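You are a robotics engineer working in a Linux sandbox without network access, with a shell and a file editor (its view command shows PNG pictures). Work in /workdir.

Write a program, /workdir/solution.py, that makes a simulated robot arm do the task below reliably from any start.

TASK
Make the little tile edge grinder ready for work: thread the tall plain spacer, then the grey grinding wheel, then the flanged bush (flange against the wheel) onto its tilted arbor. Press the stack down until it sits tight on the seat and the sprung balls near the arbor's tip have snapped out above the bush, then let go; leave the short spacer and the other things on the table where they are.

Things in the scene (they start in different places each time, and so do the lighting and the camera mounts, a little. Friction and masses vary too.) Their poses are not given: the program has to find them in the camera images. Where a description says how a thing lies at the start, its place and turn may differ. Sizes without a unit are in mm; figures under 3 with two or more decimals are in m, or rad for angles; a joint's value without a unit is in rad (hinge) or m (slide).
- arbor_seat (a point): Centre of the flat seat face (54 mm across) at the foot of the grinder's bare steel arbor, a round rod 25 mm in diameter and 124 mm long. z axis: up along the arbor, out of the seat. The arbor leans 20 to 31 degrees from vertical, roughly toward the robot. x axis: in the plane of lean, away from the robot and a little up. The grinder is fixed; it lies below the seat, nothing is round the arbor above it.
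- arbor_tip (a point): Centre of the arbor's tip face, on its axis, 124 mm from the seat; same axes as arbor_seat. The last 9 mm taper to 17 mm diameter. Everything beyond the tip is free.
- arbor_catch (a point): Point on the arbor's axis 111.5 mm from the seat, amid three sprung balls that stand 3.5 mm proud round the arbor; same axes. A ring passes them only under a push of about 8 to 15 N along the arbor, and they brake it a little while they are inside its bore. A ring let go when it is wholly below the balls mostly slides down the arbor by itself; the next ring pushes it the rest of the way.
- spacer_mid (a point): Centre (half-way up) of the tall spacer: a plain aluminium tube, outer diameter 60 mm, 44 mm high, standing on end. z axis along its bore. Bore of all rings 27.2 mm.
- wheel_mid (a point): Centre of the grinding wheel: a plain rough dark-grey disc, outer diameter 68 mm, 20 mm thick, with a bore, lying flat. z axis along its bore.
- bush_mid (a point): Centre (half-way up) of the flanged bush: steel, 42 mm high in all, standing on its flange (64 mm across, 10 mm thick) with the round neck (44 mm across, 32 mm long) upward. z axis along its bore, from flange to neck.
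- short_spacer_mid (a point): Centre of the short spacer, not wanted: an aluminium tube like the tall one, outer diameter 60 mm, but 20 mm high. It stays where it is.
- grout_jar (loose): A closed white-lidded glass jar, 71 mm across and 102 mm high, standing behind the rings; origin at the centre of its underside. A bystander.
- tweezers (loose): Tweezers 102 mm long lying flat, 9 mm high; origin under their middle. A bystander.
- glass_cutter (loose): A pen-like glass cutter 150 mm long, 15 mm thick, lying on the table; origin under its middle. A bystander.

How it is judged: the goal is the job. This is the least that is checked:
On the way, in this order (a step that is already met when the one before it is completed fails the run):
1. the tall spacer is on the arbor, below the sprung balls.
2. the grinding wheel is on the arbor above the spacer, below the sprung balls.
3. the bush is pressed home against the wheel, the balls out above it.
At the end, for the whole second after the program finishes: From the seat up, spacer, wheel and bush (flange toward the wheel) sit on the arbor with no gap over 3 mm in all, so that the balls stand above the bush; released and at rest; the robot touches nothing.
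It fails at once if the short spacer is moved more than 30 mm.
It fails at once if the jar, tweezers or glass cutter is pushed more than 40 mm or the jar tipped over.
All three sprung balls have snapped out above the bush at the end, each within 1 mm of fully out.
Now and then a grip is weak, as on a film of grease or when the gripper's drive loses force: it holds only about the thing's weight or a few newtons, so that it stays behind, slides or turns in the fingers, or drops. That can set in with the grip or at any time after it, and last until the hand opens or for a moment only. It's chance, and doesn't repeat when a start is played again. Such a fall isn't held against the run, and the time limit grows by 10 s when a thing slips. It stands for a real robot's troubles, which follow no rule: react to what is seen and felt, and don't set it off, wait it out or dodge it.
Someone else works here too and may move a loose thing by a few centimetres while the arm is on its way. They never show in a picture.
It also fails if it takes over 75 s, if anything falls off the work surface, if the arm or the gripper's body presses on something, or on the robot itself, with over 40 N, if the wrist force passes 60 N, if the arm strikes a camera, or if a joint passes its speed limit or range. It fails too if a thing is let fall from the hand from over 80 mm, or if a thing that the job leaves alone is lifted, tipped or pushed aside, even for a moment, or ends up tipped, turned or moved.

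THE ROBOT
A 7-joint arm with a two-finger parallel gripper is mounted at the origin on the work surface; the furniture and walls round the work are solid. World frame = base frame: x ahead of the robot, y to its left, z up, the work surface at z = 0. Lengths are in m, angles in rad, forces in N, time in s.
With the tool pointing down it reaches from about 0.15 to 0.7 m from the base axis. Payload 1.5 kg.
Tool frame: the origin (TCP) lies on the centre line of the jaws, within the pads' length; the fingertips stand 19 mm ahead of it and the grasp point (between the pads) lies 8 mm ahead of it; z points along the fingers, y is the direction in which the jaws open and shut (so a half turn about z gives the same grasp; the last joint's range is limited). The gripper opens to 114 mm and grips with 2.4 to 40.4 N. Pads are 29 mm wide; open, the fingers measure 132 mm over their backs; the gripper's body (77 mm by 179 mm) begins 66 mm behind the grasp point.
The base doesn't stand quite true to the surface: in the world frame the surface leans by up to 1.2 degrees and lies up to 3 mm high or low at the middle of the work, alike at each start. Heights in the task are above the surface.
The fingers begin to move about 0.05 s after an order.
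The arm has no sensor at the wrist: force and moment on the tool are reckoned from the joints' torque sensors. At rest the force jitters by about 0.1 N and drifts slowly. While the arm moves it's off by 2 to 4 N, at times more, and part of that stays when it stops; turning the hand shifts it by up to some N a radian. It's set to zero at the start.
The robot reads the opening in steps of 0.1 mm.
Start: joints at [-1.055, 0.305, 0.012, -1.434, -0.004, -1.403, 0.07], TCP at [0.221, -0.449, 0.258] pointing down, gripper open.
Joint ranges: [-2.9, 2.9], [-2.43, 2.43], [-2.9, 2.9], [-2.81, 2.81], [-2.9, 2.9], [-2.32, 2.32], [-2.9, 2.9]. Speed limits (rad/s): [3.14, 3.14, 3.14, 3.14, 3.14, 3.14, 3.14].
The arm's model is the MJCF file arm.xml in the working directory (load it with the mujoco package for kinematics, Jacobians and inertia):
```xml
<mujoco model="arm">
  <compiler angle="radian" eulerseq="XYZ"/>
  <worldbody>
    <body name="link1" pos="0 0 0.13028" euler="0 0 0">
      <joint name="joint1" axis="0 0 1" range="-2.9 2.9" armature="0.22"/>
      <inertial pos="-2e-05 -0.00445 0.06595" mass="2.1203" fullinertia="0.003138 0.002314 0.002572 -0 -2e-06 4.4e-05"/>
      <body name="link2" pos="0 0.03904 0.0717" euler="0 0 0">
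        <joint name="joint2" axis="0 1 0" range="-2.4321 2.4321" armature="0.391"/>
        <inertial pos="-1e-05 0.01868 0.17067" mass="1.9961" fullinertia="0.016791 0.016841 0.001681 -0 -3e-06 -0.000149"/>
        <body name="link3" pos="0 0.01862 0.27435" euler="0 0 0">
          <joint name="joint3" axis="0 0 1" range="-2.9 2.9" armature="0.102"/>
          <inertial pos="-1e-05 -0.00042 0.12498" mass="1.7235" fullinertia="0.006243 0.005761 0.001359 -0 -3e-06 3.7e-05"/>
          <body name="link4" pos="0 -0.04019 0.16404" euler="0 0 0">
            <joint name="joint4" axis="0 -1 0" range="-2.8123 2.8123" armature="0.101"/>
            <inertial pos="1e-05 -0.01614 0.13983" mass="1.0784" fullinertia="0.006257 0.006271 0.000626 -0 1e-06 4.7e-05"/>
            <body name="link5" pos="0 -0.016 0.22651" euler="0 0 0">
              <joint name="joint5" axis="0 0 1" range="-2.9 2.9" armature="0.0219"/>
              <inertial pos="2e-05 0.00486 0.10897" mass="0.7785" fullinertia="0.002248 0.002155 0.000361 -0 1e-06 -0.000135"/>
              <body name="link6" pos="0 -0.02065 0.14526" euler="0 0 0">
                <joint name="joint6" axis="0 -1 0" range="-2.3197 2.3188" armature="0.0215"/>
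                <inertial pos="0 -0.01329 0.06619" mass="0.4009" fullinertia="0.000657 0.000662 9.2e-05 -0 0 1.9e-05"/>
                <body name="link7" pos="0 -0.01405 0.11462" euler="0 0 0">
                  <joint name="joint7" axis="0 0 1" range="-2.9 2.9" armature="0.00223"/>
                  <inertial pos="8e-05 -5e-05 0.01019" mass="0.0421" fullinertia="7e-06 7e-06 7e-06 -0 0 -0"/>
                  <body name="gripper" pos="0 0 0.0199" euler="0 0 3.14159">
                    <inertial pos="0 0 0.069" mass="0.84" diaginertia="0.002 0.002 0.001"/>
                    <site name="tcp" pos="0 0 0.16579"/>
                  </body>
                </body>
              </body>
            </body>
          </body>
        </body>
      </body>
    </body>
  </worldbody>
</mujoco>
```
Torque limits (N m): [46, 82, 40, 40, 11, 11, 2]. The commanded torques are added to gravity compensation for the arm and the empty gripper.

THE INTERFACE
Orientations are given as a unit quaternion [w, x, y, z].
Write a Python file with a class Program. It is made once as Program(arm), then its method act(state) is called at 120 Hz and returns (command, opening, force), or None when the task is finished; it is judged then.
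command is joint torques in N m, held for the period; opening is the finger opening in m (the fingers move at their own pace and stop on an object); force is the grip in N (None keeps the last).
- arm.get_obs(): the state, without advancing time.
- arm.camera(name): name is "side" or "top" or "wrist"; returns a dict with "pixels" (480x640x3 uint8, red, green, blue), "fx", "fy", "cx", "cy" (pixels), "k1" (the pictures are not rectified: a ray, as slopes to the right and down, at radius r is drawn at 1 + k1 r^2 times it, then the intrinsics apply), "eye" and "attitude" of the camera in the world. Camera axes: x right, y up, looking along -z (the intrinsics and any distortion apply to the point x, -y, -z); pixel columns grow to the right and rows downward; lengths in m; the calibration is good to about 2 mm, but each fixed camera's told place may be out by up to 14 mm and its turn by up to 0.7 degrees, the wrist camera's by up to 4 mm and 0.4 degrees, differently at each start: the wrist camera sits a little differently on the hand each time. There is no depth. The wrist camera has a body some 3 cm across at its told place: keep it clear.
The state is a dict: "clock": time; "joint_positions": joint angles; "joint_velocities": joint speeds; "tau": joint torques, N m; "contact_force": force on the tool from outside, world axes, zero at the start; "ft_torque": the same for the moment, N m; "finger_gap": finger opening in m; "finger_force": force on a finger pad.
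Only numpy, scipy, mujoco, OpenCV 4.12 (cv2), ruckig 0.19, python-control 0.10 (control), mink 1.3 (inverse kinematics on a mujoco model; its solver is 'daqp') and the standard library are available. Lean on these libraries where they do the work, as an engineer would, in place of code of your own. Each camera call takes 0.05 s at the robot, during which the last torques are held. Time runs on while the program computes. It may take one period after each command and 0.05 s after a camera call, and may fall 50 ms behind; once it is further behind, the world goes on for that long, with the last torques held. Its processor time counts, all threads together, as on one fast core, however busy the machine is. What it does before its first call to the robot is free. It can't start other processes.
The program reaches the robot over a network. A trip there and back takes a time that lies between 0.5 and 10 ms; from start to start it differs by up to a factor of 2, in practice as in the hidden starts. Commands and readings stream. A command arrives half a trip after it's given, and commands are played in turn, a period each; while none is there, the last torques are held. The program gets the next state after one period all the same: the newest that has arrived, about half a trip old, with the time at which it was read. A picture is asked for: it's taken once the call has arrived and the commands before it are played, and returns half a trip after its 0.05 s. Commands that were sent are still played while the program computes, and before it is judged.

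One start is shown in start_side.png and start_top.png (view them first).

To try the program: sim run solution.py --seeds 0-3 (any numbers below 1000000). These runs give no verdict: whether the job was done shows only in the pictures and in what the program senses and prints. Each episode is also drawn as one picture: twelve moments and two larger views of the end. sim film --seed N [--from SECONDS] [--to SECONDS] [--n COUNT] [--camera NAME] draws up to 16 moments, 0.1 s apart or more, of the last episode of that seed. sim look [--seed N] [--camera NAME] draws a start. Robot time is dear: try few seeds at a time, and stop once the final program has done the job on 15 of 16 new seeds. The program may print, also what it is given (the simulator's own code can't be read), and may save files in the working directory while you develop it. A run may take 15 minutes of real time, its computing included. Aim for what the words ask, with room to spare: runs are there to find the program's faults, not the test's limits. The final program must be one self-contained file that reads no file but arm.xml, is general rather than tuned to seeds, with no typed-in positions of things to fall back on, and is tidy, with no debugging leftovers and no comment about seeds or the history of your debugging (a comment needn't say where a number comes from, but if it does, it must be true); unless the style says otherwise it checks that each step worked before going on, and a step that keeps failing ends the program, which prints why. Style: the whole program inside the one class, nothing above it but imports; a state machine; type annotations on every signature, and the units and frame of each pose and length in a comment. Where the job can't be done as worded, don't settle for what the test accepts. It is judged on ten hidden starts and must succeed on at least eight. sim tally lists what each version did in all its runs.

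View /workdir/start_side.png

View /workdir/start_top.png

```bash
cd /workdir; ls -la; cat arm.xml; sim --help; sim run --help; sim look --help; sim film --help; nproc; python -V
```

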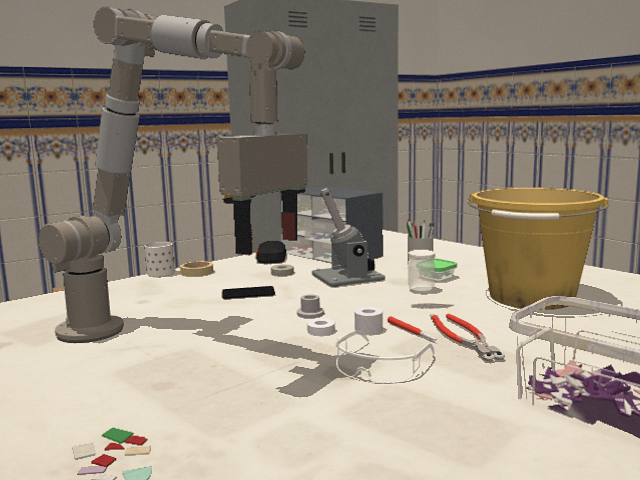

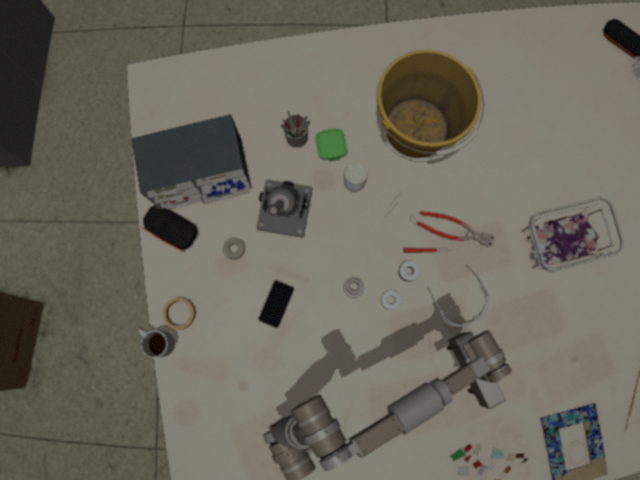

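```text
total 844
drwxr-xr-x  3 agent agent   4096 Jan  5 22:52 .
drwxr-xr-x 23 root  root    4096 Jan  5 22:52 ..
-rw-r--r--  1 agent agent   2403 Jan  1  1970 arm.xml
drwxr-xr-x  2 agent agent   4096 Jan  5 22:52 pics
-rw-r--r--  1 agent agent 467588 Jan  1  1970 start_side.png
-rw-r--r--  1 agent agent 374117 Jan  1  1970 start_top.png
<mujoco model="arm">
  <compiler angle="radian" eulerseq="XYZ"/>
  <worldbody>
    <body name="link1" pos="0 0 0.13028" euler="0 0 0">
      <joint name="joint1" axis="0 0 1" range="-2.9 2.9" armature="0.22"/>
      <inertial pos="-2e-05 -0.00445 0.06595" mass="2.1203" fullinertia="0.003138 0.002314 0.002572 -0 -2e-06 4.4e-05"/>
      <body name="link2" pos="0 0.03904 0.0717" euler="0 0 0">
        <joint name="joint2" axis="0 1 0" range="-2.4321 2.4321" armature="0.391"/>
        <inertial pos="-1e-05 0.01868 0.17067" mass="1.9961" fullinertia="0.016791 0.016841 0.001681 -0 -3e-06 -0.000149"/>
        <body name="link3" pos="0 0.01862 0.27435" euler="0 0 0">
          <joint name="joint3" axis="0 0 1" range="-2.9 2.9" armature="0.102"/>
          <inertial pos="-1e-05 -0.00042 0.12498" mass="1.7235" fullinertia="0.006243 0.005761 0.001359 -0 -3e-06 3.7e-05"/>
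          <body name="link4" pos="0 -0.04019 0.16404" euler="0 0 0">
            <joint name="joint4" axis="0 -1 0" range="-2.8123 2.8123" armature="0.101"/>
            <inertial pos="1e-05 -0.01614 0.13983" mass="1.0784" fullinertia="0.006257 0.006271 0.000626 -0 1e-06 4.7e-05"/>
            <body name="link5" pos="0 -0.016 0.22651" euler="0 0 0">
              <joint name="joint5" axis="0 0 1" range="-2.9 2.9" armature="0.0219"/>
              <inertial pos="2e-05 0.00486 0.10897" mass="0.7785" fullinertia="0.002248 0.002155 0.000361 -0 1e-06 -0.000135"/>
              <body name="link6" pos="0 -0.02065 0.14526" euler="0 0 0">
                <joint name="joint6" axis="0 -1 0" range="-2.3197 2.3188" armature="0.0215"/>
                <inertial pos="0 -0.01329 0.06619" mass="0.4009" fullinertia="0.000657 0.000662 9.2e-05 -0 0 1.9e-05"/>
                <body name="link7" pos="0 -0.01405 0.11462" euler="0 0 0">
                  <joint name="joint7" axis="0 0 1" range="-2.9 2.9" armature="0.00223"/>
                  <inertial pos="8e-05 -5e-05 0.01019" mass="0.0421" fullinertia="7e-06 7e-06 7e-06 -0 0 -0"/>
                  <body name="gripper" pos="0 0 0.0199" euler="0 0 3.14159">
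                    <inertial pos="0 0 0.069" mass="0.84" diaginertia="0.002 0.002 0.001"/>
                    <site name="tcp" pos="0 0 0.16579"/>
                  </body>
                </body>
              </body>
            </body>
          </body>
        </body>
      </body>
    </body>
  </worldbody>
</mujoco>usage: sim [-h] {run,look,film,tally} ...

positional arguments:
  {run,look,film,tally}

options:
  -h, --help            show this help message and exit
usage: sim run [-h] [--seeds SEEDS] [--film] program

positional arguments:
  program

options:
  -h, --help     show this help message and exit
  --seeds SEEDS
  --film
usage: sim look [-h] [--seed SEED] [--camera CAMERA]

options:
  -h, --help       show this help message and exit
  --seed SEED
  --camera CAMERA
usage: sim film [-h] [--seed SEED] [--from START] [--to STOP] [--n N]
                [--camera CAMERA]

options:
  -h, --help       show this help message and exit
  --seed SEED
  --from START
  --to STOP
  --n N
  --camera CAMERA
4
Python 3.13.15
```

```bash
cd /workdir; for s in 1 2 3; do sim look --seed $s --camera top; done; sim look --seed 1 --camera wrist; sim look --seed 1 --camera side; ls pics; sim tally
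```

```text
picture: /workdir/pics/look_1.png
picture: /workdir/pics/look_2.png
picture: /workdir/pics/look_3.png
picture: /workdir/pics/look_4.png
picture: /workdir/pics/look_5.png
look_1.png
look_2.png
look_3.png
look_4.png
look_5.png
no runs yet
```

```bash
cd /workdir; python -c "
import cv2,numpy as np
a=[cv2.imread(f'pics/look_{i}.png') for i in range(1,6)]
print([x.shape for x in a])
cv2.imwrite('/tmp/m.png',np.vstack([np.hstack(a[:2]),np.hstack(a[2:4])]))"
```

View /tmp/m.png

```text
[(480, 640, 3), (480, 640, 3), (480, 640, 3), (480, 640, 3), (480, 640, 3)]
```

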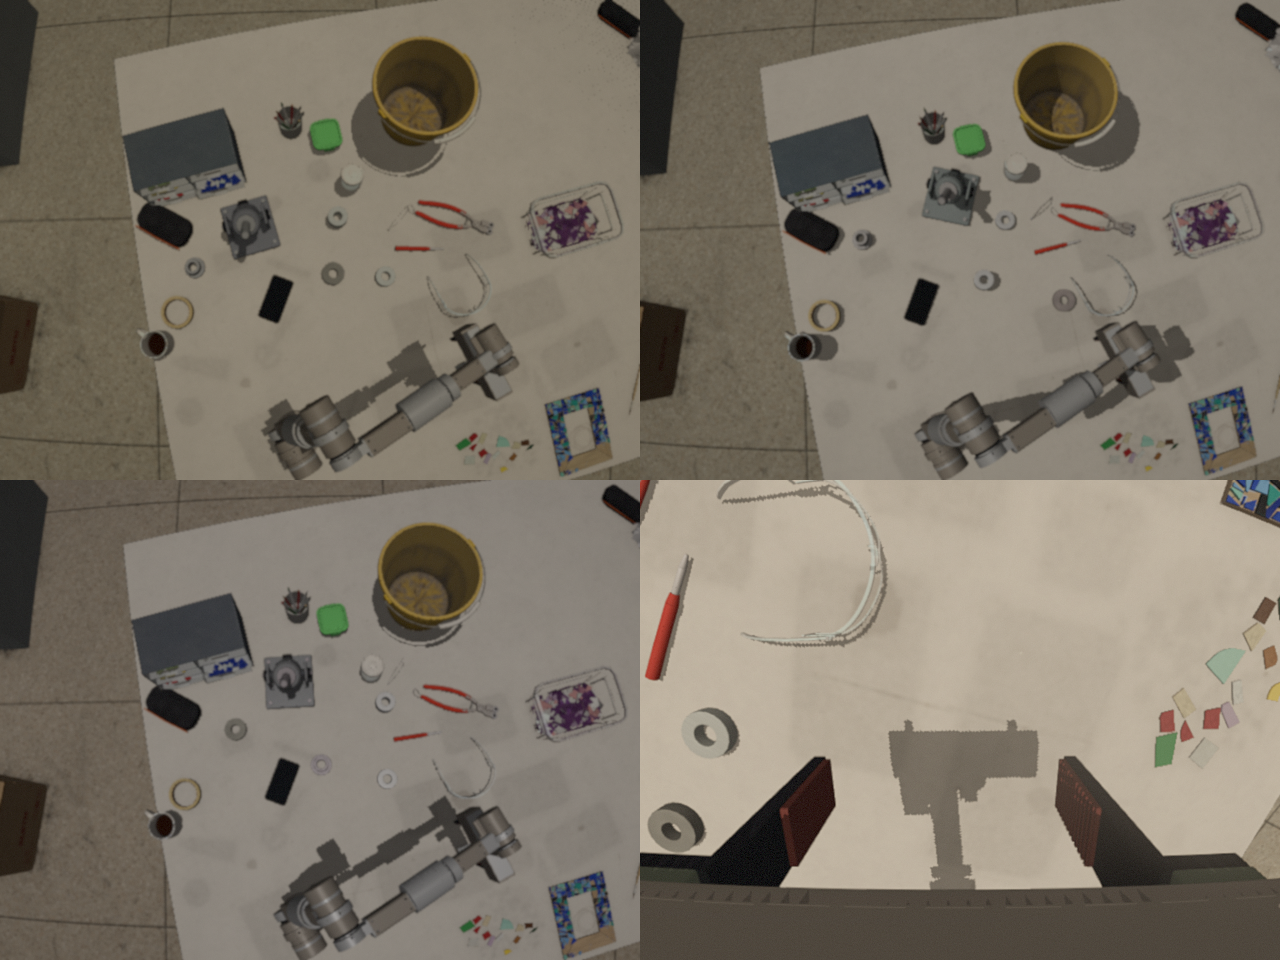

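```bash
cd /workdir; for s in 4 5 6 7 8 9 10 11 12 13 14 15; do sim look --seed $s --camera top >/dev/null; done; python -c "
import cv2,numpy as np
a=[cv2.resize(cv2.imread(f'pics/look_{i}.png')[120:360,140:480],None,fx=1.4,fy=1.4,interpolation=cv2.INTER_CUBIC) for i in range(6,18)]
cv2.imwrite('/tmp/m.png',cv2.convertScaleAbs(np.vstack([np.hstack(a[i:i+3]) for i in (0,3,6,9)]),alpha=1.5))"
mkdir -p dev; cat > dev/p0.py <<'E'
import numpy as np, pickle
class Program:
    def __init__(s, arm):
        s.arm=arm
    def act(s, st):
        print(st)
        for n in ('side','top','wrist'):
            c=s.arm.camera(n); print(n,{k:v for k,v in c.items() if k!='pixels'})
        print(s.arm.get_obs())
        return None
E
sim run dev/p0.py --seeds 1
```

View /tmp/m.png

```text
seed 1: ran (1.46 s)
  peaks (forces smoothed over 0.04 s; joint_speed as a share of its limit): {'wrist_N': 1.48, 'joint_speed': 0.04}
  printed:
    {'clock': 0.0, 'joint_positions': array([-1.05431446e+00,  3.09207365e-01,  1.43824482e-02, -1.43865621e+00,
            2.09285002e-04, -1.39999624e+00,  6.91367106e-02]), 'joint_velocities': array([-9.39271677e-04, -5.69779139e-05,  1.17062509e-03,  9.20575599e-04,
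            6.13055084e-04,  8.09486898e-04,  4.28927202e-04]), 'tau': array([-1.60977637e-01, -1.53884418e+01, -6.91307200e-01,  8.31565809e+00,
           -3.37366242e-01, -3.01312320e-02,  1.36506138e-02]), 'contact_force': array([0., 0., 0.]), 'ft_torque': array([ 0.00325496, -0.00744721,  0.00220333]), 'finger_force': 0.0, 'finger_gap': 0.114176}
    side {'fx': 604.0289092016502, 'fy': 604.0289092016502, 'cx': 328.96555861015014, 'cy': 236.3122821965895, 'k1': 0.01788997486914498, 'eye': array([-0.18095676, -1.33740253,  0.44686068]), 'attitude': array([ 0.74726891,  0.6068656 , -0.16958973, -0.21105129])}
    top {'fx': 561.8038362729394, 'fy': 561.8038362729394, 'cx': 323.69057609798915, 'cy': 237.837956236677, 'k1': -0.1793635046868342, 'eye': array([ 0.30598524, -0.06655395,  1.68069821]), 'attitude': array([-0.69823304, -0.05538088,  0.05472117,  0.71162432])}
    wrist {'fx': 354.91372510905916, 'fy': 354.91372510905916, 'cx': 317.2075119138886, 'cy': 237.38110099490575, 'k1': -0.061958501662928496, 'eye': array([ 0.25684011, -0.52132477,  0.39958433]), 'attitude': array([-0.22718589,  0.03120678, -0.14394806,  0.96264825])}
    {'clock': 0.1583, 'joint_positions': array([-1.05391007e+00,  3.09664116e-01,  1.45511149e-02, -1.43898146e+00,
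            1.39999511e-03, -1.39992996e+00,  6.81503143e-02]), 'joint_velocities': array([-1.10116229e-03, -9.20729967e-04, -1.25186994e-04, -7.37986443e-04,
            7.09182426e-04, -7.43115204e-04, -9.34342572e-05]), 'tau': array([  0.28153294, -15.62032278,  -0.28958591,   8.6075508 ,
            -0.29513819,   0.04572859,  -0.0644456 ]), 'contact_force': array([-0.19724126,  0.82709283, -1.1475835 ]), 'ft_torque': array([ 0.03136635, -0.05310261, -0.06267924]), 'finger_force': 0.0, 'finger_gap': 0.114176}
1 run
```

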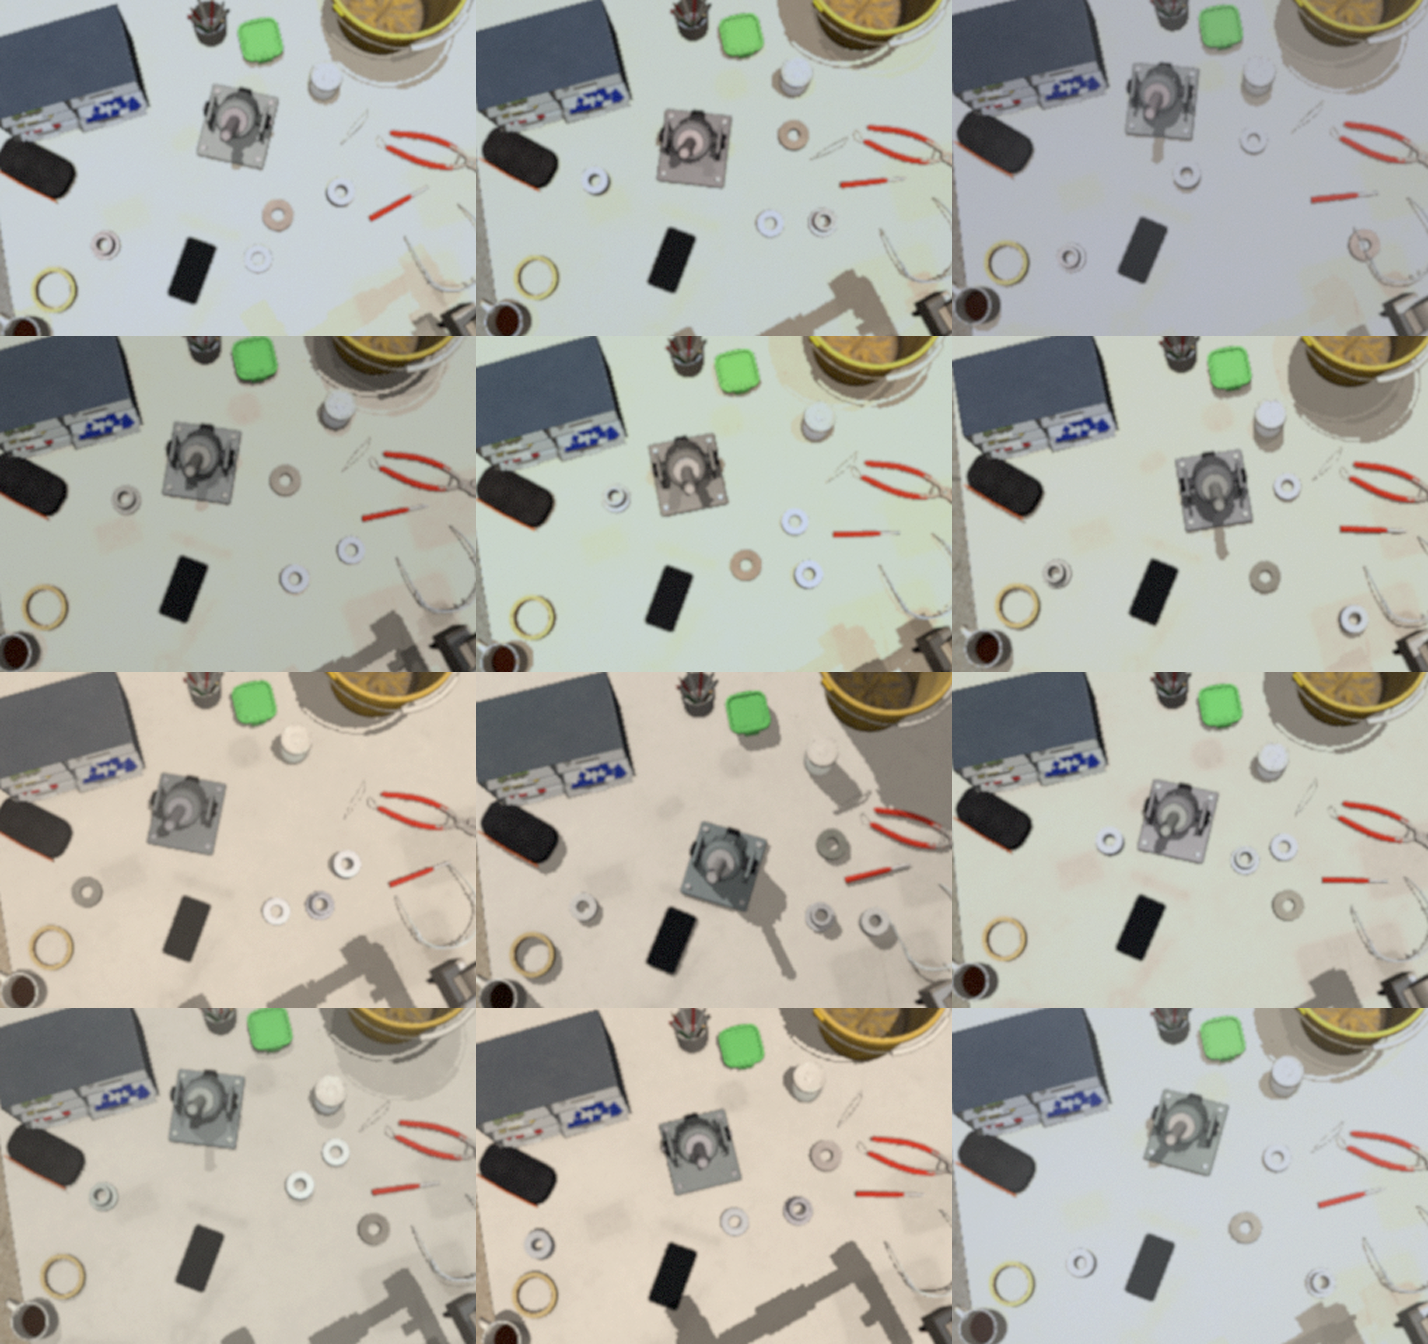

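```bash
cd /workdir; cat > dev/k.py <<'E'
import mujoco, numpy as np
from scipy.spatial.transform import Rotation as R
np.set_printoptions(precision=4,suppress=True)
m=mujoco.MjModel.from_xml_path('arm.xml');d=mujoco.MjData(m)
d.qpos[:]=[-1.05391007e+00,  3.09664116e-01,  1.45511149e-02, -1.43898146e+00,1.39999511e-03, -1.39992996e+00,  6.81503143e-02]
mujoco.mj_forward(m,d)
p=d.site_xpos[0];T=d.site_xmat[0].reshape(3,3);print(p,T)
C=R.from_quat([-0.22718589,  0.03120678, -0.14394806,  0.96264825],scalar_first=True).as_matrix()
print(T.T@(np.array([ 0.25684011, -0.52132477,  0.39958433])-p),T.T@C,sep='\n')
M=np.zeros((7,7));mujoco.mj_fullM(m,d,M) if 0 else None
print(mujoco.__version__, d.qfrc_bias); help(mujoco.mj_fullM)
E
python dev/k.py; ls pics
```

```text
[ 0.2237 -0.4464  0.253 ] [[ 0.4461 -0.895   0.0015]
 [-0.895  -0.446   0.0089]
 [-0.0073 -0.0053 -1.    ]]
[ 0.0808  0.003  -0.1472]
[[ 0.0004  0.9587  0.2843]
 [ 1.     -0.0004 -0.0001]
 [-0.      0.2843 -0.9587]]
3.10.0 [  0.     -15.7882  -0.6091   8.569   -0.379   -0.0139   0.    ]
Help on built-in function mj_fullM in module mujoco._functions:

mj_fullM(...) method of pybind11_builtins.pybind11_detail_function_record_v1_system_libcpp_abi1 instance
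    mj_fullM(m: mujoco._structs.MjModel, d: mujoco._structs.MjData, dst: typing.Annotated[numpy.typing.NDArray[numpy.float64], "[m, n]", "flags.writeable", "flags.c_contiguous"]) -> None

    Convert sparse inertia matrix into full (i.e. dense) matrix.

look_1.png
look_10.png
look_11.png
look_12.png
look_13.png
look_14.png
look_15.png
look_16.png
look_17.png
look_2.png
look_3.png
look_4.png
look_5.png
look_6.png
look_7.png
look_8.png
look_9.png
```

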